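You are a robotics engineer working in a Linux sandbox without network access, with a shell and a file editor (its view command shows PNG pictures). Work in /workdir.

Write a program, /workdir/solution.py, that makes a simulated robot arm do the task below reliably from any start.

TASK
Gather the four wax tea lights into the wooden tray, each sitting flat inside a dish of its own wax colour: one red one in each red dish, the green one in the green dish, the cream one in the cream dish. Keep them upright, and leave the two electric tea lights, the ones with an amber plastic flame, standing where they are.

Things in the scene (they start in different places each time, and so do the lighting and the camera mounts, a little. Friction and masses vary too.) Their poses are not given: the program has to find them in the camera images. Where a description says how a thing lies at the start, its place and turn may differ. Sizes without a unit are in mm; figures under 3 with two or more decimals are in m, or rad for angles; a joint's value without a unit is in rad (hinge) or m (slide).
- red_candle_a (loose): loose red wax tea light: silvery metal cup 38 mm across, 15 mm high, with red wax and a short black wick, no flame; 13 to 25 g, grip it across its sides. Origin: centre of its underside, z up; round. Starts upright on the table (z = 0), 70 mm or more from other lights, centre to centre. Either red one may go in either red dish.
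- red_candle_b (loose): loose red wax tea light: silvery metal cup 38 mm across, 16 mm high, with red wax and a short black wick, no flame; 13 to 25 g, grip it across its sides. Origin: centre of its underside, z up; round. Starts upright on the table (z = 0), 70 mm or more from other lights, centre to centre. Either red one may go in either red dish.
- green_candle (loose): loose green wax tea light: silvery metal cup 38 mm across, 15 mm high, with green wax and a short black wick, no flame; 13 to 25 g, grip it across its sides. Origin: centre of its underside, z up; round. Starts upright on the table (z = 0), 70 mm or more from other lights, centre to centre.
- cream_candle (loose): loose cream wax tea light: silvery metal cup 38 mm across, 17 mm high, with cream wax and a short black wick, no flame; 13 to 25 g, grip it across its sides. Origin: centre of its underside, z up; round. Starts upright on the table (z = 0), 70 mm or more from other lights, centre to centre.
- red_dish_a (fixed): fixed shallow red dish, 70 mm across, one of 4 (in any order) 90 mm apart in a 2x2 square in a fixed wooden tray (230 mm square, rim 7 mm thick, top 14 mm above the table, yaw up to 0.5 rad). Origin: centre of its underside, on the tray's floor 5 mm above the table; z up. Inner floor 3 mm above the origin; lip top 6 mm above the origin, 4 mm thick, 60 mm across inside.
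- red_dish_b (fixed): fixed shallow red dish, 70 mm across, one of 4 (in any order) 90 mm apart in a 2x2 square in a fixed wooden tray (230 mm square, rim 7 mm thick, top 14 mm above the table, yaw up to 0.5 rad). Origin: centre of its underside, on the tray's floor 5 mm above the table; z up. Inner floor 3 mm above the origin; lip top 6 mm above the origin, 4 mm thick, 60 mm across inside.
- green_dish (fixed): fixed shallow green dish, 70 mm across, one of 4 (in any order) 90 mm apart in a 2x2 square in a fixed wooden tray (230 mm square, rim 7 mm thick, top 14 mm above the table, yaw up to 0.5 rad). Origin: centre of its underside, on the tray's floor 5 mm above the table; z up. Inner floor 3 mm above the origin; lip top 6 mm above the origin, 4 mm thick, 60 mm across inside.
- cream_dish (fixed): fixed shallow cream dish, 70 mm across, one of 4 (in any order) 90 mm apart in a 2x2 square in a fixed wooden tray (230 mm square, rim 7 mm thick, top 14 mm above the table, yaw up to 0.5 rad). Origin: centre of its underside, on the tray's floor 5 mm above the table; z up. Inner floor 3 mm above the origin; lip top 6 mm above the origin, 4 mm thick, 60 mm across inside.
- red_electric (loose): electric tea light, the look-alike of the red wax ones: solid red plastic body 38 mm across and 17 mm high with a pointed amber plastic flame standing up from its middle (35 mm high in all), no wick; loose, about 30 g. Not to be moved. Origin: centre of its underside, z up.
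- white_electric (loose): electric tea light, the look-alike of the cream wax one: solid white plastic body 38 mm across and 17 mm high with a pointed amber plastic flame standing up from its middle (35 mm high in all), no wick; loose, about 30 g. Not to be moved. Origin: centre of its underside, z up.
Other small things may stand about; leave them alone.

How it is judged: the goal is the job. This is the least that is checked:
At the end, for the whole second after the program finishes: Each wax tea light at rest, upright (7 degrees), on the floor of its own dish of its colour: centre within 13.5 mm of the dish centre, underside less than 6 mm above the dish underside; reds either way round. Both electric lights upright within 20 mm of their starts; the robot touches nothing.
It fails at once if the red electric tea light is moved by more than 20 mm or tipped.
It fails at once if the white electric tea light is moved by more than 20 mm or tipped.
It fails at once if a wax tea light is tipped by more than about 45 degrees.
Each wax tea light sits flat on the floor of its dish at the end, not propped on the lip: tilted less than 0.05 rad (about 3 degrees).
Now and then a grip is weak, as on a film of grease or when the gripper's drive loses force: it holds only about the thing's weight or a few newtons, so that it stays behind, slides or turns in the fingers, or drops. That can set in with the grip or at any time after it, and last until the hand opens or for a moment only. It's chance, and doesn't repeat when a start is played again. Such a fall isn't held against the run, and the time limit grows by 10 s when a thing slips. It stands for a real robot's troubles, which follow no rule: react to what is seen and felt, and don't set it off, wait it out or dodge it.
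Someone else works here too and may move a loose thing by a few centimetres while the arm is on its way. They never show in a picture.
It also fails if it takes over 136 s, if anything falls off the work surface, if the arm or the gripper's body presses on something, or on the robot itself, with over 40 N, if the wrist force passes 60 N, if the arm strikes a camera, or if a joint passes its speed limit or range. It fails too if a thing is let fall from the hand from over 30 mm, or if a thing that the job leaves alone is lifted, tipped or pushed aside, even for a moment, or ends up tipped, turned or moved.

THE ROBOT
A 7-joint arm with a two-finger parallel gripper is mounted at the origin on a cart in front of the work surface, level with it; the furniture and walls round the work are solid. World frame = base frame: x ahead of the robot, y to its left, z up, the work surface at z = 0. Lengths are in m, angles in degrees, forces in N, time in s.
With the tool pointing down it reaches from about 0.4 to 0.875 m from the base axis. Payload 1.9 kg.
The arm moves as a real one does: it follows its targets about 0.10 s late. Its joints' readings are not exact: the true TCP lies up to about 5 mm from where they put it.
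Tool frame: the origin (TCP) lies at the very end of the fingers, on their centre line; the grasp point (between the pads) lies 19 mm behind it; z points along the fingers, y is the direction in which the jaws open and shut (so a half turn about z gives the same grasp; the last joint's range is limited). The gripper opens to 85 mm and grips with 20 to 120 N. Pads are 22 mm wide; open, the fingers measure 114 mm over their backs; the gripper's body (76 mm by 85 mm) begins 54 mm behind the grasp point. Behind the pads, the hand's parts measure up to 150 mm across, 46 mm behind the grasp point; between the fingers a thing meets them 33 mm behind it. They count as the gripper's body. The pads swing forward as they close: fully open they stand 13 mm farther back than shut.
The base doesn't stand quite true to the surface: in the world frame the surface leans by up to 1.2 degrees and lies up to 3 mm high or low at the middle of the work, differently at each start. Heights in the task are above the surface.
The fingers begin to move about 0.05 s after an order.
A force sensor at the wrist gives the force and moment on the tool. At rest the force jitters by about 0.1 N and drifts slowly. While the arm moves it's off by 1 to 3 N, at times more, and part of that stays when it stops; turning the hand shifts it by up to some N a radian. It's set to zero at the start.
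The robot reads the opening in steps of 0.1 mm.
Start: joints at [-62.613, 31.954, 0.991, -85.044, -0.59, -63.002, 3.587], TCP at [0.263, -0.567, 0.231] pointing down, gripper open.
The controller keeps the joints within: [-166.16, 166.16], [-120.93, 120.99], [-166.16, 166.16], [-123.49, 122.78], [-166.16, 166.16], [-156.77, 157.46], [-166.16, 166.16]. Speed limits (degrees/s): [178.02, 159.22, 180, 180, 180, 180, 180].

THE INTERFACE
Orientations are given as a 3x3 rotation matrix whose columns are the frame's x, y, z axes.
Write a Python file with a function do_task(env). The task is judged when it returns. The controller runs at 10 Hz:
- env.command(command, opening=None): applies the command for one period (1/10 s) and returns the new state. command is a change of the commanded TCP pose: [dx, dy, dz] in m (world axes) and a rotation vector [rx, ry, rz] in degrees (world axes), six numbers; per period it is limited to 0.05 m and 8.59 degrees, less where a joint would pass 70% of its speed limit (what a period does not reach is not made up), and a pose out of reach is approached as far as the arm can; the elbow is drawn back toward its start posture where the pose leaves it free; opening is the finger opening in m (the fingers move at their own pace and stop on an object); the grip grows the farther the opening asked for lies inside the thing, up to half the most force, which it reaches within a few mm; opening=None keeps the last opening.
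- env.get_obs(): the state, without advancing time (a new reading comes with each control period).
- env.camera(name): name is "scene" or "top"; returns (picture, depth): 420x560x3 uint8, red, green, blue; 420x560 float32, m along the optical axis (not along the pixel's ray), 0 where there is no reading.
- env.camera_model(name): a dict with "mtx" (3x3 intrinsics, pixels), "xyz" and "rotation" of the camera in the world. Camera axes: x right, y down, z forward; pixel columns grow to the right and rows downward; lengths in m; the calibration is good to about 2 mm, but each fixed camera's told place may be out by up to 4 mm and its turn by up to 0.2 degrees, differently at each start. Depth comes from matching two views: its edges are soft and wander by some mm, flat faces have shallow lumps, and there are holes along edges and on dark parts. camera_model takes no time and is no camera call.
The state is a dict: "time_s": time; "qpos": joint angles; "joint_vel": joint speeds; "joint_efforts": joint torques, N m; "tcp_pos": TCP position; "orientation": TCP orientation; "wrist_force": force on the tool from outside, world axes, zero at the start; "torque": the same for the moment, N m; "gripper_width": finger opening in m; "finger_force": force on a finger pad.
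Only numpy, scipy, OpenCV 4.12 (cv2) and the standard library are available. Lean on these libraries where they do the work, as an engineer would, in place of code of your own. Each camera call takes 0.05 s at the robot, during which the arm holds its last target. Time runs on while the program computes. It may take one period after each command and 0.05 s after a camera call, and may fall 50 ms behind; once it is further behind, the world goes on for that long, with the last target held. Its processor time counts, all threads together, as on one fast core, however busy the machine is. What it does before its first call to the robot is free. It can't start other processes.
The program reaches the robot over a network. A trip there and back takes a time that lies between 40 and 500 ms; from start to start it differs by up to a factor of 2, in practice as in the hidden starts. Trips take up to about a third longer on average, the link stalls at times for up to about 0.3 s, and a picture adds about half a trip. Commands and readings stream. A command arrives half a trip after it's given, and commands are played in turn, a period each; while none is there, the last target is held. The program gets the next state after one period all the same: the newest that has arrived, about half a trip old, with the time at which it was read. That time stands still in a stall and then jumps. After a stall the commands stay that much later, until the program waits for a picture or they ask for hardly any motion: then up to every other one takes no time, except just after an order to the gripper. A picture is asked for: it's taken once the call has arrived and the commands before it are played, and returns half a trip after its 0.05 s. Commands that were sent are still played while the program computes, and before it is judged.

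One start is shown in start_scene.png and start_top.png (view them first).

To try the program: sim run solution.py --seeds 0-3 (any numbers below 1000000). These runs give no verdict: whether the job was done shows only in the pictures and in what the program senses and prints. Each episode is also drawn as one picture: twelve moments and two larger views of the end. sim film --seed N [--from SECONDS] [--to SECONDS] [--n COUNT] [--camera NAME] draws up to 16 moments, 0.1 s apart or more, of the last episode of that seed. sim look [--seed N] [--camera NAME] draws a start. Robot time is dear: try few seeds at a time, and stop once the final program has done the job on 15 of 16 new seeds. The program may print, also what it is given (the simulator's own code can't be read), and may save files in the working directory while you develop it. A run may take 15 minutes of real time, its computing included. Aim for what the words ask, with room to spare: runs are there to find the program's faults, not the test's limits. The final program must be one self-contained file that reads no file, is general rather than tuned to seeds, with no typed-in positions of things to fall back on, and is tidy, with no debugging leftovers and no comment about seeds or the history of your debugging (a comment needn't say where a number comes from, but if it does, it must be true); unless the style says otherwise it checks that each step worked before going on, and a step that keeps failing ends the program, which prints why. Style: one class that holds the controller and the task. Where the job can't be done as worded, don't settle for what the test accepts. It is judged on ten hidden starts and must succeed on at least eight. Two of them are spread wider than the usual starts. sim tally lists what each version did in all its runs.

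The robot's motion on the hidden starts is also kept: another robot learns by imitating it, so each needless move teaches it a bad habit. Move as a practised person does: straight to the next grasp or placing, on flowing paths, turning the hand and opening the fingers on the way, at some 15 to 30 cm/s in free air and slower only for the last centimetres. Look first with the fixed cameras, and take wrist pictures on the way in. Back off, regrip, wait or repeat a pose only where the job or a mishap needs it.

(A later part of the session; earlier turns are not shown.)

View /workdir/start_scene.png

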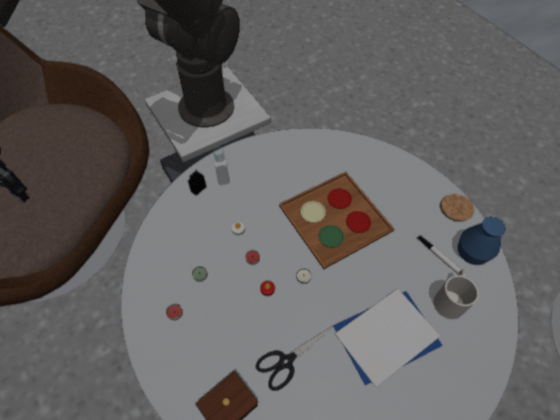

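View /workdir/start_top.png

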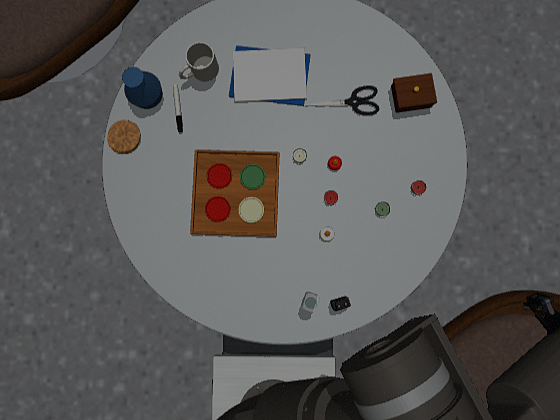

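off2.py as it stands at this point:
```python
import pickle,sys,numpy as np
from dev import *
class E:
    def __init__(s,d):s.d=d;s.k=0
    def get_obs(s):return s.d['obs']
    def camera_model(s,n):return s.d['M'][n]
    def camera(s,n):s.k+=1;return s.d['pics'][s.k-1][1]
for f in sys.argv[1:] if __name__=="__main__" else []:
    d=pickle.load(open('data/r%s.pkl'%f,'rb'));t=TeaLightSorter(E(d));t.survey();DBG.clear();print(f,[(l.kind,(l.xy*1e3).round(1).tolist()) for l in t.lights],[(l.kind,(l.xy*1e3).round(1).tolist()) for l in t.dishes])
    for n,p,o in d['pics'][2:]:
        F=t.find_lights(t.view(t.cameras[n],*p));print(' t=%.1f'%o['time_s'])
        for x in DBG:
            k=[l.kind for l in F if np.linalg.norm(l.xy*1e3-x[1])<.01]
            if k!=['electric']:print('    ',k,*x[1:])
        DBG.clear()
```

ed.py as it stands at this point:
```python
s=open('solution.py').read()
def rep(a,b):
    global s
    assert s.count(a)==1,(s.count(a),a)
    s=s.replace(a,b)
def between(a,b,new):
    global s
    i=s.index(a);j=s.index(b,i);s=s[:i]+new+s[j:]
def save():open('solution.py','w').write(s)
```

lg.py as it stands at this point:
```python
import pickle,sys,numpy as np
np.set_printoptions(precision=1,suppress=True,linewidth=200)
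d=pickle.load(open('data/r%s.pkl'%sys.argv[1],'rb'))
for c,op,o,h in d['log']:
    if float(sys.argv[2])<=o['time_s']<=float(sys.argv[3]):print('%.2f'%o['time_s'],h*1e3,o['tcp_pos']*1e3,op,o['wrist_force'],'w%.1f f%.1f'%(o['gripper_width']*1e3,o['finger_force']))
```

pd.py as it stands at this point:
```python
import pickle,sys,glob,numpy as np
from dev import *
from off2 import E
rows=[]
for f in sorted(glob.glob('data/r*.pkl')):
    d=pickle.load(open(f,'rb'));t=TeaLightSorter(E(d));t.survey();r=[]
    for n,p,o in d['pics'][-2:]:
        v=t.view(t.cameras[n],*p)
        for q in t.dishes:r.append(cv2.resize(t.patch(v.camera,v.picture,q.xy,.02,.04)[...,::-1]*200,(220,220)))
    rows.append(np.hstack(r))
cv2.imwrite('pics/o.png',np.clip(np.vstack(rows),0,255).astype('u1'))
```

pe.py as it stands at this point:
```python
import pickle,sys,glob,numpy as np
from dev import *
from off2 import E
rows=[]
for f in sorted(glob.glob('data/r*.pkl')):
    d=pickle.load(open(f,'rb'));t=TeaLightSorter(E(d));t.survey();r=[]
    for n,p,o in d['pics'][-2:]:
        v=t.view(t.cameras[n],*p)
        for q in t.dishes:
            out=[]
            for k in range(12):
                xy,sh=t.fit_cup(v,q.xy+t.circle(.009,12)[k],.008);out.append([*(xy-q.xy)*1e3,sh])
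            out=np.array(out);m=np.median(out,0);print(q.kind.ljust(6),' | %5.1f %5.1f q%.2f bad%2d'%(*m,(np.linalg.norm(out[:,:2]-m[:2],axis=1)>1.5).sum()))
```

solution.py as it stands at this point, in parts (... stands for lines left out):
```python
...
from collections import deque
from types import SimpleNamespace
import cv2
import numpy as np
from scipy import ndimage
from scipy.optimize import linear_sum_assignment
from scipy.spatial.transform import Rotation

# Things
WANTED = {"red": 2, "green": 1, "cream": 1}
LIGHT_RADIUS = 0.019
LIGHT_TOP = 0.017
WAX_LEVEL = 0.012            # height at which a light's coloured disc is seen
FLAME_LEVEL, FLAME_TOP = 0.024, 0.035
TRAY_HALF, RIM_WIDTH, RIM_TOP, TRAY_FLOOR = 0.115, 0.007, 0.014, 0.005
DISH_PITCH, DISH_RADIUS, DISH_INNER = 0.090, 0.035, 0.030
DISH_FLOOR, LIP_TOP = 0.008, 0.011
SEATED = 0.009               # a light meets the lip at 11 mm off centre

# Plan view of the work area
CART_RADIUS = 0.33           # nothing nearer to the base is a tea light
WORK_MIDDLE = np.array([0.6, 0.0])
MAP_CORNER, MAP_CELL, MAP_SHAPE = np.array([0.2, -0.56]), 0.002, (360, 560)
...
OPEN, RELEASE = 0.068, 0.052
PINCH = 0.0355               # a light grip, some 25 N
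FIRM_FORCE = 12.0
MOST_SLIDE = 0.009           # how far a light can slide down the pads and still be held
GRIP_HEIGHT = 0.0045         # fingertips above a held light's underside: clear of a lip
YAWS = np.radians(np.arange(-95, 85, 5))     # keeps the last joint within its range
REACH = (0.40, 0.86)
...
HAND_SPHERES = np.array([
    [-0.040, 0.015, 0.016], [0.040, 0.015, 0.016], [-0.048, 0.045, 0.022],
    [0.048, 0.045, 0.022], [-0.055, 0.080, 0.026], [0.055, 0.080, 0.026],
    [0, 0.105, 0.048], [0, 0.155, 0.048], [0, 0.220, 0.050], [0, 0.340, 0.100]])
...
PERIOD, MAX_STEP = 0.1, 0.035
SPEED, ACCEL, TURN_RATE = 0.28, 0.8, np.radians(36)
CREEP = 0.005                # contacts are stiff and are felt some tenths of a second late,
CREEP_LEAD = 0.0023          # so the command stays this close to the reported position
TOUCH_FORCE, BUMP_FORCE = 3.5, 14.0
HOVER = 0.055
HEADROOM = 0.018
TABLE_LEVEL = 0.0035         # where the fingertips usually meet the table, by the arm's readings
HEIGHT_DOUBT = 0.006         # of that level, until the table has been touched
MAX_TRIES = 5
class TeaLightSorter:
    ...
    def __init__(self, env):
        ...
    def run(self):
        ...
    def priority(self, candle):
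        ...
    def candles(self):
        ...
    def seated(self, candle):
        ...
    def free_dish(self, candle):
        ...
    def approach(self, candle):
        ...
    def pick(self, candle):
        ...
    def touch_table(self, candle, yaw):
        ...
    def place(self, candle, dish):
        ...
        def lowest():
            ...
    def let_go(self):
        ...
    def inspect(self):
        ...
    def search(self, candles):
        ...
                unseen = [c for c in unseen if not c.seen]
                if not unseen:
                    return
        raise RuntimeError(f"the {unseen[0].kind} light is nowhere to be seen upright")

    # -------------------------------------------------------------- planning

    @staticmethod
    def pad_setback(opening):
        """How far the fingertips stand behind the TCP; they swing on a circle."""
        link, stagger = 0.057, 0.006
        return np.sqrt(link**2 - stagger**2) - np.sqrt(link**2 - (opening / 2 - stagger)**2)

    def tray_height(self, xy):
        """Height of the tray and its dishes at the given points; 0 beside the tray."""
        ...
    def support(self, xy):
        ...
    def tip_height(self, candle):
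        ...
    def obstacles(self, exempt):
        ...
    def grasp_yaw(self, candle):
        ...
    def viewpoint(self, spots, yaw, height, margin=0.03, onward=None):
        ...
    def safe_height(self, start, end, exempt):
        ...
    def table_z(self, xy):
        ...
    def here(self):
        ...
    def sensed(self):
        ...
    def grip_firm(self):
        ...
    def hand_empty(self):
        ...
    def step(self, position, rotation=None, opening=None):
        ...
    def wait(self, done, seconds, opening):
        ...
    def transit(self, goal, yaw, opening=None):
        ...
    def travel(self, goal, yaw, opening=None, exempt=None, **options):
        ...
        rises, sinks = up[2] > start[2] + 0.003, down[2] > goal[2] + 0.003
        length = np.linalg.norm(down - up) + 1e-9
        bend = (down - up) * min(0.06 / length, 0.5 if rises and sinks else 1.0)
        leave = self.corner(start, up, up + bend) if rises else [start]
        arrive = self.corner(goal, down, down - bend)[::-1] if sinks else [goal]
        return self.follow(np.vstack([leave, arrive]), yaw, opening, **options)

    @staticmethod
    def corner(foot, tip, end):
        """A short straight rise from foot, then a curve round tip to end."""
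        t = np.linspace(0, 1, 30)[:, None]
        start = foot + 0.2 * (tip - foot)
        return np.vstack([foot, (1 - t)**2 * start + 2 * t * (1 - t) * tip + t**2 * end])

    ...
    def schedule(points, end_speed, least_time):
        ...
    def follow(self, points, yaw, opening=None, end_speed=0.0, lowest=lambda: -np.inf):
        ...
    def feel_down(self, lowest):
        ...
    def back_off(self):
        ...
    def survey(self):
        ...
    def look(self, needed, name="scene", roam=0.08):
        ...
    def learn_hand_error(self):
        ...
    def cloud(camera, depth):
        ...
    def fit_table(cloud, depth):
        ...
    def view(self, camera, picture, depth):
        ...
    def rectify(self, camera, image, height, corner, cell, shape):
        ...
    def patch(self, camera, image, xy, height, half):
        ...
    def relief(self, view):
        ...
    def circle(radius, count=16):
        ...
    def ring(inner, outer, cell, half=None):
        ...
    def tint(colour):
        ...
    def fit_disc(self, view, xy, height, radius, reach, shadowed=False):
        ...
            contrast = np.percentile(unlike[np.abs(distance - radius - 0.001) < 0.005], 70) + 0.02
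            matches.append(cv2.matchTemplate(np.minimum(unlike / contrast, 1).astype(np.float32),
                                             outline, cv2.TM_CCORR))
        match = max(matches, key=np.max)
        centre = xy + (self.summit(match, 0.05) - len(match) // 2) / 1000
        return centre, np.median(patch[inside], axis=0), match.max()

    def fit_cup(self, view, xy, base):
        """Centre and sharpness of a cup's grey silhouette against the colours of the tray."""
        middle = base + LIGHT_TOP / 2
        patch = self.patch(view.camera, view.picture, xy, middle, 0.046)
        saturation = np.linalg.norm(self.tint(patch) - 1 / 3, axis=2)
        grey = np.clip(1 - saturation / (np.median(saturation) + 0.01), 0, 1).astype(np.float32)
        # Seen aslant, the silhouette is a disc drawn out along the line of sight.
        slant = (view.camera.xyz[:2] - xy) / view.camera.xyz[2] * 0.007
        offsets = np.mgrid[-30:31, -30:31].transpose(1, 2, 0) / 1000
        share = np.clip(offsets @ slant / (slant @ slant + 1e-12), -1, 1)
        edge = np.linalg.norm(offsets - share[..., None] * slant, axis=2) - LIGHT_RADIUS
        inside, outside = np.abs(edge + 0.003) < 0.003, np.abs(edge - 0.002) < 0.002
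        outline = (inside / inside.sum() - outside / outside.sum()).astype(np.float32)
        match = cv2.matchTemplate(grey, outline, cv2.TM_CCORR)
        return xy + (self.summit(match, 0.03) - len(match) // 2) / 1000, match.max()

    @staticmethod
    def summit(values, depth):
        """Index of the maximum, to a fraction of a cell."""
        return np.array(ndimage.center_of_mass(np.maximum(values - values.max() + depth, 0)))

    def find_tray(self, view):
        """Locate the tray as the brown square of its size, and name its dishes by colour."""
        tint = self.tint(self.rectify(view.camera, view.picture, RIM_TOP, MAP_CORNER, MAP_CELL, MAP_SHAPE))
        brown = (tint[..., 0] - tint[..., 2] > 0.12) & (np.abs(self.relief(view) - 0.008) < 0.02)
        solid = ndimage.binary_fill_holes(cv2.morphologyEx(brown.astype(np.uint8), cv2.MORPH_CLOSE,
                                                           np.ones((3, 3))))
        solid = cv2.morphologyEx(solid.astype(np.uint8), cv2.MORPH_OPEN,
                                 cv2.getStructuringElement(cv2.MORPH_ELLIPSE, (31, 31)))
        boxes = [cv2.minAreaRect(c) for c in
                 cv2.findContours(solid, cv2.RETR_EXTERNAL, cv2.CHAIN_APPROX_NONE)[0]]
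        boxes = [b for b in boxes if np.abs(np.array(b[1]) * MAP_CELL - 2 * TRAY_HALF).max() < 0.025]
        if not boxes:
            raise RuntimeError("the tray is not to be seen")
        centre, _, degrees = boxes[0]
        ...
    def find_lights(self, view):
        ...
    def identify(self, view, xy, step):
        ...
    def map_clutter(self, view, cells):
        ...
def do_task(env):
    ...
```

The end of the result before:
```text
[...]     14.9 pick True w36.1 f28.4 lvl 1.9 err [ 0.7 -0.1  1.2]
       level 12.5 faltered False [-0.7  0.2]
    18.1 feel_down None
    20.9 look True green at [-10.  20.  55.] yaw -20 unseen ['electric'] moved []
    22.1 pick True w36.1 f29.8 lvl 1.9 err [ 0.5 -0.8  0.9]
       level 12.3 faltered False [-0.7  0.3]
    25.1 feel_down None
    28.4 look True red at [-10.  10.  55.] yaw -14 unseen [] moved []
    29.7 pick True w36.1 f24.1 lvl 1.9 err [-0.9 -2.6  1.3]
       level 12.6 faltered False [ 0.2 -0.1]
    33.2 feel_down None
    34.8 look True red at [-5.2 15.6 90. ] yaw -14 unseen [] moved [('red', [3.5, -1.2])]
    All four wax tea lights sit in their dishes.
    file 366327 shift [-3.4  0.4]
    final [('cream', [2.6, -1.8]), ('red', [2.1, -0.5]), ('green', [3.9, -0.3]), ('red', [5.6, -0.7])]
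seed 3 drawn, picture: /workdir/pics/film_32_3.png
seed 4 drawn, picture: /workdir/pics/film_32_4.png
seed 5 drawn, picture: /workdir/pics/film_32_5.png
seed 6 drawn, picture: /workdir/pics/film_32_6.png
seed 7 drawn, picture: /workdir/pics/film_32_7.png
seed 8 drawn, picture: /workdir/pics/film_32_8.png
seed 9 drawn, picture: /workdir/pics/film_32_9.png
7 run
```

```bash
cd /workdir; python3 off2.py 352166 360018| cut -c1-400; python3 lg.py 352166 28.8 32;  python3 lg.py 352166 52 54; cat > pd.py <<'E'
import pickle,sys,glob,numpy as np
from dev import *
from off2 import E
d=pickle.load(open('data/r%s.pkl'%sys.argv[1],'rb'));t=TeaLightSorter(E(d));t.survey();r=[]
for n,p,o in d['pics'][2:]:
    v=t.view(t.cameras[n],*p)
    im=np.clip(cv2.resize(t.patch(v.camera,v.picture,t.tray.xy,.02,.11)[...,::-1]*190,(440,440)),0,255).astype('u1');cv2.putText(im,'%.1f'%o['time_s'],(5,20),0,.7,(255,0,0),2);r.append(im)
r+=[r[0]*0]*(-len(r)%4)
cv2.imwrite('pics/o.png',np.vstack([np.hstack(r[i:i+4]) for i in range(0,len(r),4)]))
E
python3 pd.py 352166
```

View /workdir/pics/o.png

```text
352166 [('red', [675.9, -186.2]), ('red', [659.3, -280.4]), ('green', [502.8, -233.4]), ('cream', [536.9, -172.7]), ('electric', [600.4, -119.7]), ('electric', [498.4, -329.5])] [('green', [573.7, 279.0]), ('cream', [554.8, 191.4]), ('red', [467.0, 210.4]), ('red', [486.1, 298.0])]
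 t=3.8
     ['green'] [ 503.7 -233.5] [0.1 1.1] [0.4 0.4 0.3] q0.70 g0.00 st8.1 am0.008 pk8.8 rg-0.045 gb0.071
     ['cream'] [ 537.5 -172.6] [ 1.3 -0.4] [0.7 0.7 0.6] q0.62 g0.00 st9.6 am0.003 pk9.7 rg0.023 gb0.031
     ['red'] [ 660.5 -280.5] [ 0.2 -1.1] [0.9 0.4 0.4] q0.78 g0.00 st5.9 am0.004 pk7.6 rg0.270 gb0.014
     ['red'] [ 677.1 -186.1] [-1.4  1.5] [0.9 0.4 0.4] q0.78 g0.00 st8.5 am0.006 pk8.6 rg0.313 gb0.012
 t=14.7
     ['cream'] [ 537.  -172.8] [ 0.9 -0.2] [0.6 0.6 0.5] q0.62 g0.00 st9.1 am0.003 pk10.2 rg0.023 gb0.031
     ['green'] [576.9 275. ] [-0.4  0.5] [0.7 0.8 0.6] q0.53 g0.32 st7.1 am0.010 pk7.4 rg-0.037 gb0.061
     ['red'] [ 660.6 -280.5] [-0.5 -1.1] [0.9 0.4 0.4] q0.77 g0.00 st5.5 am0.006 pk5.9 rg0.270 gb0.014
     ['red'] [ 677.1 -186.1] [-2.3  0.4] [0.9 0.4 0.4] q0.78 g0.00 st8.1 am0.004 pk9.6 rg0.310 gb0.012
 t=21.6
     ['cream'] [567.7 198.4] [7.  6.9] [1.  1.  0.9] q0.46 g0.21 st7.4 am0.014 pk6.0 rg0.004 gb0.038
     ['green'] [577. 275.] [-0.5  0.5] [0.7 0.8 0.6] q0.54 g0.32 st7.3 am0.009 pk7.4 rg-0.037 gb0.061
     ['red'] [ 660.5 -280.5] [-1.4 -1.3] [0.9 0.4 0.4] q0.77 g0.00 st6.5 am0.006 pk7.8 rg0.269 gb0.014
     ['red'] [ 677.2 -186. ] [-3.7  1.4] [0.8 0.3 0.3] q0.76 g0.00 st7.8 am0.004 pk9.6 rg0.321 gb0.012
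     [] [801.7 402. ] [ 6.7 -3.3] [0.6 0.6 0.6] q0.19 g0.00 st3.2 am0.026 pk32.0 rg-0.020 gb-0.026
     [] [883.2 264.4] [ 5.2 -1.7] [0.8 0.7 0.7] q0.19 g0.00 st4.2 am0.015 pk25.8 rg0.007 gb-0.001
 t=27.9
     ['cream'] [564.6 181.8] [ 0.8 -2. ] [0.6 0.6 0.5] q0.45 g0.17 st8.0 am0.005 pk8.5 rg0.020 gb0.029
     ['red'] [ 660.6 -280.5] [ 1.4 -1.6] [0.9 0.4 0.4] q0.77 g0.00 st5.5 am0.003 pk5.2 rg0.270 gb0.015
     [] [833.  475.4] [-0.4  5.7] [0.5 0.6 0.8] q0.25 g0.00 st3.5 am0.072 pk-78.9 rg-0.096 gb-0.082
     [] [881.1 265.1] [4.7 0.3] [0.8 0.8 0.8] q0.18 g0.00 st4.3 am0.020 pk23.7 rg0.005 gb-0.001
     [] [888.7 204.3] [ 0.8 -3.3] [0.9 0.9 0.9] q0.08 g0.00 st4.3 am0.015 pk37.8 rg-0.001 gb0.003
 t=32.7
     ['cream'] [549.3 185.5] [ 1.1 -2.8] [0.6 0.6 0.5] q0.48 g0.19 st7.3 am0.012 pk9.6 rg0.023 gb0.033
     ['red'] [ 660.6 -280.5] [-0.3 -1.7] [0.9 0.4 0.4] q0.77 g0.00 st6.1 am0.003 pk7.2 rg0.276 gb0.015
     [] [802.9 394. ] [-5.7  1.4] [0.3 0.4 0.5] q0.09 g0.00 st6.2 am0.070 pk48.3 rg-0.067 gb-0.071
     [] [882.3 268.5] [ 4.1 -2.8] [0.8 0.8 0.8] q0.18 g0.00 st5.2 am0.013 pk35.6 rg0.004 gb0.002
 t=35.2
     ['red'] [468.6 201.7] [ 0.2 -1.9] [0.9 0.4 0.3] q0.47 g0.14 st8.4 am0.004 pk8.8 rg0.315 gb0.012
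     ['cream'] [552.1 185.3] [-5.1 -6.6] [1.  0.9 0.9] q0.54 g0.21 st7.9 am0.018 pk8.1 rg0.002 gb0.016
     ['green'] [577. 275.] [-0.4  0.6] [0.7 0.8 0.6] q0.53 g0.32 st6.4 am0.010 pk6.4 rg-0.038 gb0.062
     ['red'] [ 660.3 -280.3] [-0.  -2.1] [0.8 0.4 0.4] q0.76 g0.00 st6.8 am0.003 pk6.8 rg0.272 gb0.014
     [] [803.6 394.6] [-6.1  1.7] [0.3 0.4 0.5] q0.11 g0.00 st3.7 am0.080 pk49.5 rg-0.080 gb-0.080
 t=41.7
     ['red'] [465.4 201.9] [-2.8  0.8] [0.9 0.4 0.3] q0.49 g0.15 st8.5 am0.003 pk8.1 rg0.311 gb0.012
     ['red'] [487.8 294.9] [ 0.4 -0.3] [0.5 0.2 0.2] q0.34 g0.26 st6.1 am0.011 pk6.9 rg0.282 gb0.012
     ['cream'] [545.9 177.3] [-5.7 -6.9] [0.9 0.9 0.9] q0.43 g0.21 st7.4 am0.022 pk9.0 rg0.003 gb0.023
     ['green'] [576.9 275.1] [-0.3  0.4] [0.7 0.8 0.6] q0.52 g0.32 st6.8 am0.010 pk7.4 rg-0.038 gb0.062
     [] [891.2 284.1] [-5.2 -6.5] [1.  1.  0.9] q0.16 g0.00 st5.3 am0.010 pk44.5 rg0.004 gb0.003
 t=43.8
     [] [803.8 396.1] [-6.1  0.6] [0.3 0.4 0.5] q0.10 g0.00 st5.0 am0.080 pk56.7 rg-0.084 gb-0.081
 t=44.7
     ['red'] [465.4 201.9] [-3.   0.3] [0.8 0.4 0.3] q0.49 g0.15 st8.1 am0.003 pk9.8 rg0.307 gb0.013
     ['cream'] [552.4 186.2] [-6.3 -3.8] [1.  0.9 0.9] q0.63 g0.19 st7.5 am0.022 pk9.0 rg0.011 gb0.027
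 t=45.8
     ['red'] [468.4 201.5] [-3.   0.5] [0.8 0.3 0.3] q0.51 g0.16 st8.9 am0.002 pk9.4 rg0.312 gb0.013
     ['red'] [488.4 294.6] [-0.8 -1.6] [0.7 0.3 0.3] q0.37 g0.29 st6.2 am0.002 pk7.3 rg0.289 gb0.016
     ['cream'] [546.4 177.1] [-5.1 -7. ] [0.9 0.9 0.9] q0.47 g0.21 st8.8 am0.027 pk9.7 rg0.003 gb0.026
     ['green'] [576.2 276. ] [-1.7 -0. ] [0.5 0.6 0.5] q0.44 g0.33 st8.5 am0.004 pk8.0 rg-0.046 gb0.068
 t=51.3
     ['red'] [465.9 201.8] [-2.4 -0.8] [0.5 0.2 0.2] q0.37 g0.23 st8.7 am0.004 pk9.8 rg0.341 gb0.015
     ['cream'] [552.5 200.3] [-0.8  0.8] [1.  1.  0.9] q0.57 g0.29 st7.5 am0.013 pk9.3 rg0.004 gb0.018
     ['green'] [577.  275.1] [-0.8  0.4] [0.7 0.8 0.6] q0.53 g0.32 st7.4 am0.014 pk9.1 rg-0.040 gb0.063
 t=54.6
     ['red'] [462.2 200.7] [-2.4  1.2] [0.8 0.3 0.3] q0.55 g0.25 st7.6 am0.006 pk8.1 rg0.314 gb0.013
     ['red'] [488.2 294.5] [-2.4  0.3] [0.5 0.2 0.2] q0.37 g0.32 st6.9 am0.008 pk6.2 rg0.287 gb0.012
     ['cream'] [553.6 199.6] [-0.7 -0.6] [1.  1.  0.9] q0.57 g0.26 st7.3 am0.015 pk8.1 rg0.003 gb0.017
     ['green'] [576.8 275.2] [-0.3  0.4] [0.7 0.8 0.6] q0.53 g0.32 st6.0 am0.009 pk7.8 rg-0.039 gb0.063
     [] [803.2 384.7] [-6.3  0.2] [0.3 0.4 0.5] q0.12 g0.00 st3.5 am0.080 pk45.1 rg-0.078 gb-0.081
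     [] [882.4 269.9] [ 4.1 -2.9] [0.8 0.8 0.8] q0.17 g0.00 st4.6 am0.016 pk36.4 rg0.005 gb0.000
360018 [('red', [482.7, -406.9]), ('red', [470.4, -110.6]), ('green', [376.5, -264.2]), ('cream', [466.4, -330.1]), ('electric', [687.8, -153.8]), ('electric', [441.4, -174.9])] [('green', [538.0, 264.9]), ('cream', [624.1, 290.1]), ('red', [563.4, 179.4]), ('red', [649.2, 204.5])]
 t=2.9
     ['green'] [ 376.8 -263.1] [-0.3  3.1] [0.5 0.5 0.4] q0.67 g0.00 st6.2 am0.007 pk7.9 rg-0.032 gb0.054
     ['cream'] [ 465.3 -330.9] [5.5 2.5] [0.8 0.8 0.8] q0.48 g0.00 st8.8 am0.004 pk9.3 rg0.012 gb0.027
     ['red'] [ 471.  -109.9] [0.7 0.1] [0.9 0.5 0.5] q0.72 g0.00 st6.0 am0.002 pk6.7 rg0.215 gb0.011
     ['red'] [ 482.7 -405.7] [-0.4 -2.5] [0.6 0.3 0.3] q0.73 g0.00 st7.7 am0.004 pk8.0 rg0.248 gb0.007
     [] [807.5 399.7] [-6.5  2.6] [0.4 0.4 0.5] q0.12 g0.00 st3.3 am0.044 pk35.6 rg-0.039 gb-0.043
 t=12.8
     ['green'] [ 376.9 -263.2] [1.  1.4] [0.7 0.8 0.7] q0.68 g0.00 st6.4 am0.003 pk7.4 rg-0.031 gb0.052
     ['cream'] [ 466.6 -329.1] [0.2 2.1] [1. 1. 1.] q0.60 g0.00 st7.8 am0.008 pk8.7 rg-0.001 gb0.018
     ['red'] [569.4 177. ] [-3.  -0.9] [0.9 0.4 0.4] q0.54 g0.18 st6.2 am0.001 pk9.8 rg0.259 gb0.013
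     [] [807.8 413.8] [ 6.6 -5.6] [0.6 0.6 0.6] q0.15 g0.00 st3.5 am0.020 pk29.7 rg-0.013 gb-0.020
 t=13.6
     ['green'] [ 376.8 -263.3] [0.7 2.8] [0.7 0.8 0.7] q0.67 g0.00 st6.5 am0.003 pk8.5 rg-0.031 gb0.052
     ['cream'] [ 466.7 -329.1] [-0.2 -3. ] [1.  1.  0.9] q0.60 g0.00 st8.8 am0.007 pk9.5 rg-0.001 gb0.018
     ['red'] [479.7 -97. ] [-1.9  2.2] [0.6 0.4 0.4] q0.68 g0.00 st6.2 am0.003 pk8.5 rg0.187 gb0.007
     ['red'] [569.5 177. ] [-3.  -0.9] [0.9 0.4 0.4] q0.55 g0.18 st6.4 am0.002 pk9.4 rg0.260 gb0.012
     [] [845.6 474.8] [3.3 6.4] [0.5 0.6 0.7] q0.22 g0.00 st4.5 am0.049 pk-94.2 rg-0.063 gb-0.064
     [] [884.3 281.7] [-5.6 -4.4] [0.9 0.9 0.9] q0.19 g0.00 st3.5 am0.010 pk34.4 rg0.000 gb0.002
 t=21.1
     ['green'] [ 377.1 -263.3] [0.9 1.7] [0.4 0.4 0.4] q0.64 g0.00 st7.0 am0.004 pk8.2 rg-0.030 gb0.047
     ['cream'] [ 466.6 -329.1] [-0.7 -0.4] [1. 1. 1.] q0.60 g0.00 st9.1 am0.008 pk10.5 rg-0.002 gb0.017
     ['red'] [569.5 177. ] [-2.9 -0.9] [0.9 0.4 0.4] q0.53 g0.19 st6.3 am0.003 pk9.2 rg0.257 gb0.012
     ['red'] [650.2 202.4] [-0.9  1.4] [0.9 0.5 0.4] q0.41 g0.23 st7.3 am0.002 pk4.9 rg0.231 gb0.014
     [] [810.4 401.6] [-6.2  2.5] [0.3 0.4 0.5] q0.16 g0.00 st4.0 am0.058 pk55.1 rg-0.053 gb-0.061
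     [] [831.6 326.7] [-3.9  4.9] [0.4 0.4 0.5] q0.23 g0.00 st3.0 am0.026 pk44.0 rg-0.010 gb-0.030
 t=29.6
     ['cream'] [ 466.8 -329.5] [0.5 0. ] [0.7 0.7 0.6] q0.60 g0.00 st7.3 am0.002 pk9.3 rg0.021 gb0.027
     ['green'] [540.9 259.1] [-0.4  0.7] [0.7 0.8 0.6] q0.51 g0.25 st5.6 am0.003 pk7.8 rg-0.029 gb0.056
     ['red'] [569.4 176.9] [-2.8 -0.8] [0.9 0.4 0.4] q0.54 g0.19 st6.9 am0.002 pk9.3 rg0.253 gb0.012
     ['red'] [650.2 202.4] [-0.7  1.4] [0.9 0.5 0.4] q0.41 g0.23 st6.2 am0.000 pk5.6 rg0.228 gb0.016
     [] [809.7 419.2] [-5.6  5.4] [0.5 0.5 0.6] q0.14 g0.00 st3.7 am0.031 pk34.0 rg-0.020 gb-0.031
 t=36.4
     ['green'] [537.5 263. ] [ 2.9 -3.5] [0.5 0.5 0.4] q0.50 g0.27 st6.1 am0.001 pk9.2 rg-0.030 gb0.058
     ['red'] [569.1 176.9] [-2.9 -0.6] [0.9 0.4 0.4] q0.57 g0.22 st6.4 am0.003 pk8.2 rg0.263 gb0.012
     ['cream'] [625.2 290.9] [ 2.  -2.6] [0.6 0.6 0.5] q0.55 g0.20 st8.3 am0.007 pk10.5 rg0.023 gb0.032
     ['red'] [650. 203.] [-1.4  1.6] [0.9 0.5 0.4] q0.48 g0.27 st6.7 am-0.000 pk5.7 rg0.235 gb0.016
     [] [808.6 420.8] [ 6.5 -2. ] [0.6 0.6 0.7] q0.12 g0.00 st4.5 am0.017 pk29.7 rg-0.015 gb-0.014
28.85 [562.3 178.6  12.8] [562.3 177.5  19.8] None [ 0.4 -0.2 -0.5] w65.6 f0.0
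28.94 [562.3 178.6  12.8] [561.7 178.9  18.9] None [ 0.2  0.1 -0.1] w52.4 f0.2
29.04 [562.3 178.6  12.8] [561.6 178.5  18.3] None [-0.  -0.2 -0.4] w37.4 f0.0
29.14 [562.3 178.6  12.8] [561.7 178.3  18.1] None [-1.3  0.2 13. ] w35.7 f8.7
29.23 [562.3 178.6  12.8] [561.7 178.3  18.1] None [-1.4  0.2 10.8] w35.7 f8.6
29.35 [562.3 178.6  12.8] [561.7 178.3  18.1] None [-1.1  0.2 10.5] w35.7 f8.6
29.44 [562.3 178.6  12.8] [561.7 178.3  18.1] None [-1.1  0.3 10.6] w35.7 f8.6
29.55 [562.3 178.6  12.8] [561.7 178.3  18.1] None [-1.   0.2 10.5] w35.7 f8.6
29.65 [562.3 178.6  12.8] [561.7 178.3  18.1] None [-1.2  0.2 10.5] w35.7 f8.6
29.74 [562.3 178.6  12.8] [561.7 178.3  18.1] None [-1.1  0.2 10.6] w35.7 f8.7
29.85 [562.3 178.6  12.8] [561.7 178.3  18.1] 0.052 [-1.   0.1 10.5] w35.7 f8.7
29.95 [562.3 178.6  12.8] [561.7 178.3  18.1] None [-1.   0.1 10.6] w35.7 f8.7
30.05 [562.3 178.6  12.8] [561.7 178.3  18.1] None [ 0.2 -0.4  0.5] w37.1 f0.0
30.15 [562.3 178.6  12.8] [561.2 178.1  17.5] None [ 0.  -0.3 -0.1] w51.0 f0.0
30.25 [562.3 178.6  12.8] [561.4 178.1  18. ] 0.0355 [ 0.2 -0.1 -0. ] w52.0 f0.0
30.34 [562.3 178.6  12.8] [561.9 178.2  18.9] None [ 0.1  0.1 -0. ] w52.0 f0.0
30.44 [562.3 178.6  12.8] [562.2 178.3  19.6] None [ 0.2 -0.1  0.2] w52.0 f0.0
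30.56 [562.3 178.6  12.8] [562.3 178.3  19.8] None [ 0.5  0.1 -0. ] w37.5 f0.0
30.64 [562.3 178.6  12.8] [562.3 178.3  19.9] None [ 0.2 -0.   0.9] w35.6 f3.6
30.75 [562.3 178.6  12.8] [562.4 178.3  19.9] None [ 0.2 -0.1  0.5] w35.6 f3.6
30.85 [562.3 178.6  12.8] [562.4 178.3  19.9] None [0.2 0.  0.4] w35.6 f3.6
30.94 [562.3 178.6  12.8] [562.4 178.3  19.9] None [0.3 0.1 0.2] w35.6 f3.6
31.04 [562.3 178.6  12.8] [562.4 178.3  19.9] None [0.2 0.  0.1] w35.6 f3.6
31.12 [562.3 178.6  12.8] [562.4 178.3  19.9] None [0.2 0.1 0.1] w35.6 f3.6
31.23 [562.3 178.6  12.8] [562.4 178.3  20. ] None [ 0.2 -0.1  0.1] w35.6 f3.6
31.32 [562.3 178.6  12.8] [562.4 178.3  20. ] None [ 0.2  0.  -0. ] w35.6 f3.6
31.45 [562.3 178.6  12.8] [562.4 178.3  20. ] 0.052 [ 0.3 -0.   0.1] w35.6 f3.6
31.55 [562.3 178.6  12.8] [562.4 178.3  20. ] None [ 0.2 -0.1  0.1] w35.6 f3.6
31.65 [562.3 178.6  12.8] [562.4 178.3  20. ] None [ 0.3 -0.  -0. ] w35.6 f3.6
31.75 [562.3 178.6  12.8] [562.4 178.3  20. ] None [ 0.2 -0.   0.1] w48.8 f0.0
31.84 [562.3 178.6  12.8] [562.4 178.3  20. ] None [ 0.3 -0.1  0. ] w52.0 f0.0
31.95 [562.3 178.6  16. ] [562.4 178.3  20. ] None [ 0.3 -0.2 -0.2] w52.0 f0.0
52.12 [468.  203.4  11.8] [466.7 204.   24.3] None [-1.   0.3 -0.3] w68.0 f0.0
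52.21 [468.  203.4  11.8] [466.6 204.   19.8] None [-0.1 -0.3 -0.4] w68.0 f0.0
52.32 [468.  203.4  11.8] [466.9 204.1  19. ] None [ 0.2 -0.3 -0.1] w56.2 f0.0
52.43 [468.  203.4  11.8] [466.9 204.1  19. ] None [ 0.1 -0.4 -0.1] w38.6 f0.0
52.53 [468.  203.4  11.8] [467.  204.1  19.1] None [-2.9 -1.8 17.1] w36.1 f27.0
52.62 [468.  203.4  11.8] [466.9 204.1  19. ] None [ 0.2 -0.1 -0.8] w36.0 f26.6
52.73 [468.  203.4  15.6] [466.9 204.1  19. ] None [-0.1 -0.3 -0.3] w37.0 f6.4
52.80 [468.  203.7  26.7] [466.9 204.1  19. ] None [-0.1 -0.3  0. ] w37.4 f1.2
52.92 [467.7 205.2  36.4] [466.7 202.9  19.2] None [ 0.1  0.1 -0.9] w37.5 f0.7
53.02 [467.  208.6  40. ] [464.1 199.7  24.9] None [ 0.1 -0.5 -1.2] w37.5 f0.5
53.14 [466.4 212.   35. ] [465.4 200.9  39.3] None [-1.  -0.4 -0. ] w35.4 f0.0
53.23 [466.1 213.2  23.9] [467.4 205.   46.9] None [-0.2 -0.5  1.5] w35.4 f0.0
53.33 [466.  213.9  23.9] [467.3 209.6  48.3] None [ 0.4 -0.2  1.2] w35.4 f0.0
53.44 [465.9 214.3  23.9] [467.3 212.8  39.9] None [-0.4 -0.9  0.3] w35.4 f0.0
53.54 [465.9 214.3  27.6] [465.4 212.7  31.9] None [-0.7 -0.4 -0.2] w35.4 f0.0
53.62 [465.1 215.3  38.6] [464.9 213.1  30.7] None [-0.2 -0.   0.3] w35.4 f0.0
53.74 [461.6 219.2  52.8] [464.7 213.9  31.3] 0.068 [ 0.6  0.  -0.5] w35.4 f0.0
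53.83 [458.1 223.2  62.6] [463.6 213.7  37.9] None [-0.6  0.3 -1. ] w35.4 f0.0
53.92 [455.7 225.9  68.2] [462.8 215.7  49.9] None [ 0.1 -1.3 -0.7] w35.4 f0.0
```

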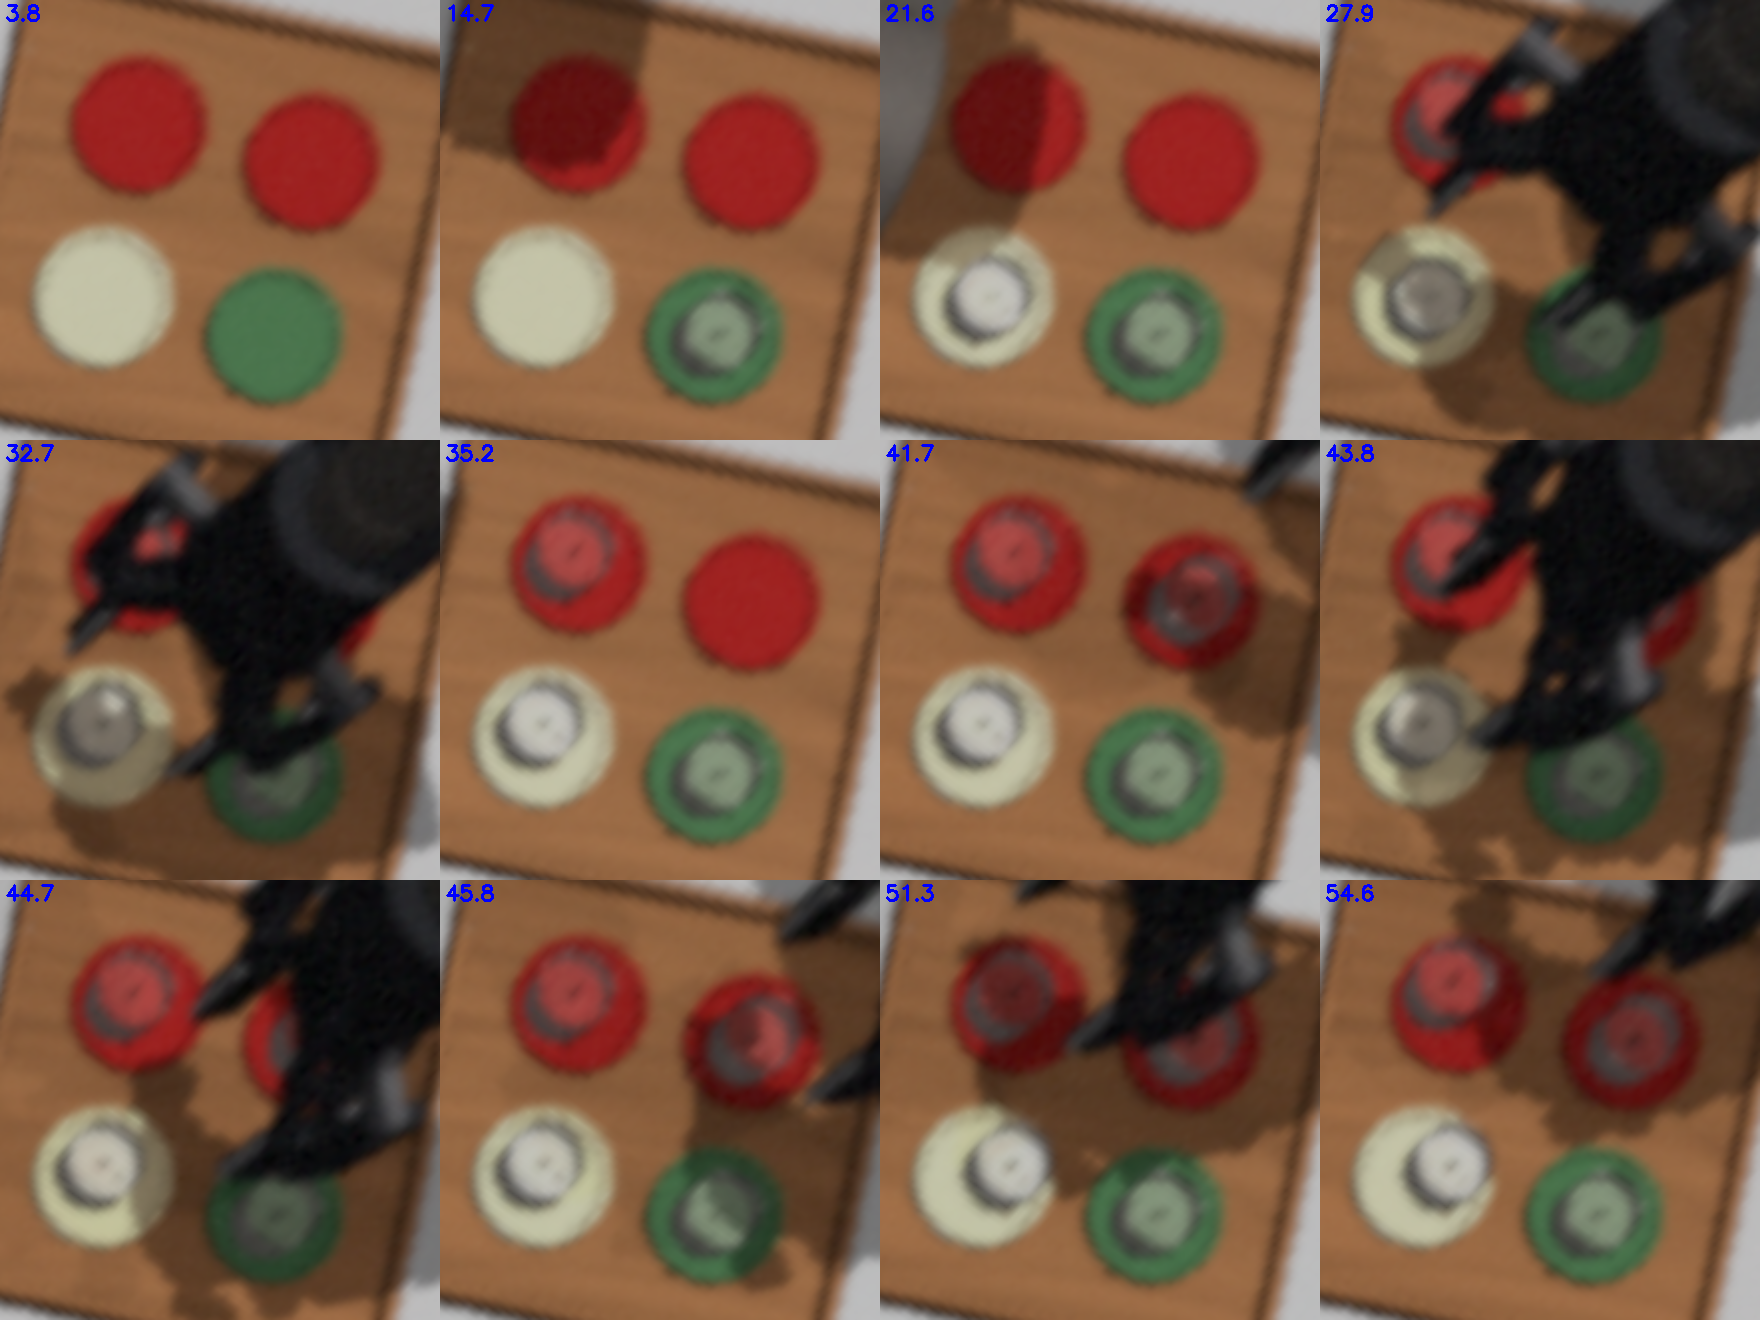

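```bash
cd /workdir; python3 - <<'E'
from ed import *
between("    def fit_cup","    @staticmethod\n    def summit",'''    def fit_cup(self, view, xy, base):
        """Centre of a metal cup in the tray, and whether it stands out clearly.

        The cup is greyer than a red or green dish; on the cream dish its wall is darker.
        """
        patch = self.patch(view.camera, view.picture, xy, base + CUP_MIDDLE, 0.046)
        # Seen aslant, the silhouette is a disc drawn out along the line of sight.
        slant = (view.camera.xyz[:2] - xy) / view.camera.xyz[2]
        offsets = np.mgrid[-30:31, -30:31].transpose(1, 2, 0) / 1000
        along = np.clip(offsets @ slant / (slant @ slant + 1e-12), -CUP_MIDDLE, CUP_MIDDLE)
        edge = np.linalg.norm(offsets - along[..., None] * slant, axis=2) - LIGHT_RADIUS
        wax = np.linalg.norm(offsets + (WAX_LEVEL - CUP_MIDDLE) * slant, axis=2)
        beside = np.abs(edge - 0.002) < 0.002

        def mean_over(image, region):
            return cv2.matchTemplate(image.astype(np.float32),
                                     (region / region.sum()).astype(np.float32), cv2.TM_CCORR)

        dish = min(self.dishes, key=lambda d: np.linalg.norm(d.xy - xy))
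        if dish.kind == "cream" and np.linalg.norm(dish.xy - xy) < DISH_INNER:
            light = np.log(patch.mean(axis=2) + 0.05)
            match = (np.minimum(mean_over(light, beside), mean_over(light, (wax > 0.01) & (wax < 0.016)))
                     - mean_over(light, (edge < 0) & (wax > 0.016)))
        else:
            saturation = np.linalg.norm(self.tint(patch) - 1 / 3, axis=2)
            grey = np.clip(1 - saturation / (np.percentile(saturation, 60) + 0.01), 0, 1)
            match = mean_over(grey, np.abs(edge + 0.003) < 0.003) - mean_over(grey, beside)
        return xy + (self.summit(match, 0.03) - len(match) // 2) / 1000, match.max()

''')
rep("FLAME_LEVEL, FLAME_TOP","CUP_MIDDLE = 0.0075\nFLAME_LEVEL, FLAME_TOP")
save()
E
python3 mkdev.py; cat > pe.py <<'E'
import pickle,sys,glob,numpy as np
from dev import *
from off2 import E
for f in sorted(glob.glob('data/r*.pkl')):
    d=pickle.load(open(f,'rb'));t=TeaLightSorter(E(d));t.survey();print(f)
    V=[t.view(t.cameras[n],*p) for n,p,o in d['pics'][3:]]
    for q in t.dishes:
        s=q.kind.ljust(6)
        for v in V:
            h=t.patch(v.camera,v.height,q.xy,.02,.03)
            if h.max()>.04 or h[20:41,20:41].mean()<.011:continue
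            out=[]
            for k in range(8):
                xy,sh=t.fit_cup(v,q.xy+t.circle(.007,8)[k],.008);out.append([*(xy-q.xy)*1e3,sh])
            out=np.array(out);m=np.median(out,0);s+=' | %5.1f %5.1f q%.2f b%d'%(*m,(np.linalg.norm(out[:,:2]-m[:2],axis=1)>1.5).sum())
        print(s)
E
python3 pe.py
```

```text
data/r349099.pkl
green  |   4.6  -1.9 q0.27 b0
cream  |   3.3  -3.0 q0.22 b0 |   3.3  -3.0 q0.22 b0
red    |   0.7  -4.2 q0.31 b0 |   0.7  -4.3 q0.31 b0 |   0.7  -4.3 q0.31 b0 |   0.5  -3.9 q0.32 b0
red    |  -0.1  -1.5 q0.26 b0 |  -0.1  -1.5 q0.27 b0 |  -0.1  -1.5 q0.26 b0
data/r352166.pkl
green  |   2.4  -2.8 q0.29 b0 |   2.4  -2.7 q0.29 b0 |   2.5  -2.7 q0.29 b0 |   2.4  -2.7 q0.29 b0 |   2.0  -2.3 q0.31 b0 |   2.1  -2.8 q0.29 b0 |   2.4  -2.7 q0.29 b0
cream  |   4.3  -1.2 q0.21 b0 |   4.7  -1.8 q0.11 b0 |  -2.6  -5.1 q0.22 b0 |  -2.6  -5.1 q0.23 b0 |  -2.6  -5.0 q0.16 b0 |  -2.6  -5.1 q0.22 b0 |  -1.3   8.2 q0.09 b2 |  -1.9   9.2 q0.17 b0
red    |  -2.3  -8.0 q0.19 b0 |  -2.2  -8.0 q0.20 b0 |  -2.2  -8.0 q0.21 b0 |  -7.8  -7.9 q0.27 b0
red    |   1.2  -2.4 q0.28 b0
data/r355795.pkl
green  |   1.6  -0.0 q0.27 b0 |   1.6   0.1 q0.27 b0 |   1.7  -0.1 q0.27 b0 |   1.6   0.0 q0.27 b0
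cream  |   1.4  -3.6 q0.19 b0 |   1.5  -3.5 q0.20 b0 |   1.5  -3.5 q0.20 b0
red    |  -2.5   1.0 q0.35 b0 |  -2.0   1.3 q0.36 b0
red    |  -0.6   0.4 q0.29 b0 |  -0.6   0.4 q0.29 b0 |  -0.6   0.4 q0.29 b0 |  -0.6   0.4 q0.29 b0
data/r360018.pkl
green  |   1.9  -4.5 q0.23 b0 |   1.9  -4.8 q0.25 b0
cream  |   3.2  -2.5 q0.11 b0
red    |   2.7  -2.9 q0.22 b0 |   2.7  -2.8 q0.22 b0 |   2.7  -2.9 q0.22 b0 |   2.7  -2.9 q0.22 b0 |   2.3  -2.6 q0.25 b0
red    |   0.7  -1.5 q0.25 b0 |   0.7  -1.5 q0.25 b0 |   0.4  -0.9 q0.28 b0
data/r365382.pkl
green  |   4.4  -1.5 q0.19 b1 |   3.9  -1.7 q0.19 b0 |   4.0  -1.6 q0.19 b0 |   3.9  -1.6 q0.21 b0
cream  |   2.4  -0.3 q0.19 b0 |   2.4  -0.2 q0.19 b0 |   2.4   0.4 q0.15 b0
red    |   1.6  -0.0 q0.36 b0
red    |   1.6   0.1 q0.23 b0 |   1.6   0.1 q0.23 b0
data/r366327.pkl
green  |   3.2   0.1 q0.29 b0 |   3.5   0.3 q0.29 b0
cream  |   1.8  -2.4 q0.21 b0 |   1.8  -2.4 q0.21 b0 |   1.8  -2.4 q0.21 b0
red    |   1.7  -0.0 q0.26 b0 |   1.8  -0.0 q0.26 b0 |   1.8   0.0 q0.26 b0 |   1.7  -0.0 q0.26 b0
red   
data/r374300.pkl
green  |  -4.2   3.3 q0.22 b0 |  -4.2   3.3 q0.23 b0 |  -5.3   4.1 q0.22 b0
cream  |   2.2  -2.2 q0.15 b0 |   2.2  -2.2 q0.15 b0 |   2.5  -2.9 q0.09 b0
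red    |  -0.4  -0.6 q0.29 b0 |  -0.3  -1.1 q0.38 b0
red    |   4.3   0.0 q0.36 b0
data/r379835.pkl
green  |   0.6  -0.3 q0.22 b0
cream  |   0.9  -1.0 q0.18 b0 |   0.9  -1.0 q0.17 b0 |   0.9  -1.0 q0.17 b0 |   0.9  -1.0 q0.18 b0
red    |  -4.1  -0.1 q0.26 b0 |  -4.1  -0.1 q0.26 b0 |  -4.1  -0.1 q0.26 b0
red    |  -3.1  -1.7 q0.29 b0 |  -3.1  -1.7 q0.29 b0
data/r393602.pkl
green  |   2.2   1.3 q0.21 b0
cream  |   1.0  -1.9 q0.20 b0 |   1.2  -1.7 q0.17 b0
red    |  -1.0  -4.1 q0.24 b0 |  -1.0  -4.0 q0.24 b0 |  -1.0  -4.0 q0.24 b0
red    |  -3.1  -3.3 q0.28 b0 |  -3.1  -3.3 q0.28 b0 |  -3.1  -3.3 q0.29 b0
data/r398295.pkl
green  |   4.2  -0.8 q0.30 b0 |   4.1  -0.8 q0.29 b0
cream  |  -0.3  -2.3 q0.16 b0 |  -0.3  -2.4 q0.16 b0
red    |   2.3  -0.4 q0.34 b0 |   2.3  -0.4 q0.33 b0 |   2.4  -0.4 q0.33 b0
red    |   1.0  -1.2 q0.44 b0
```

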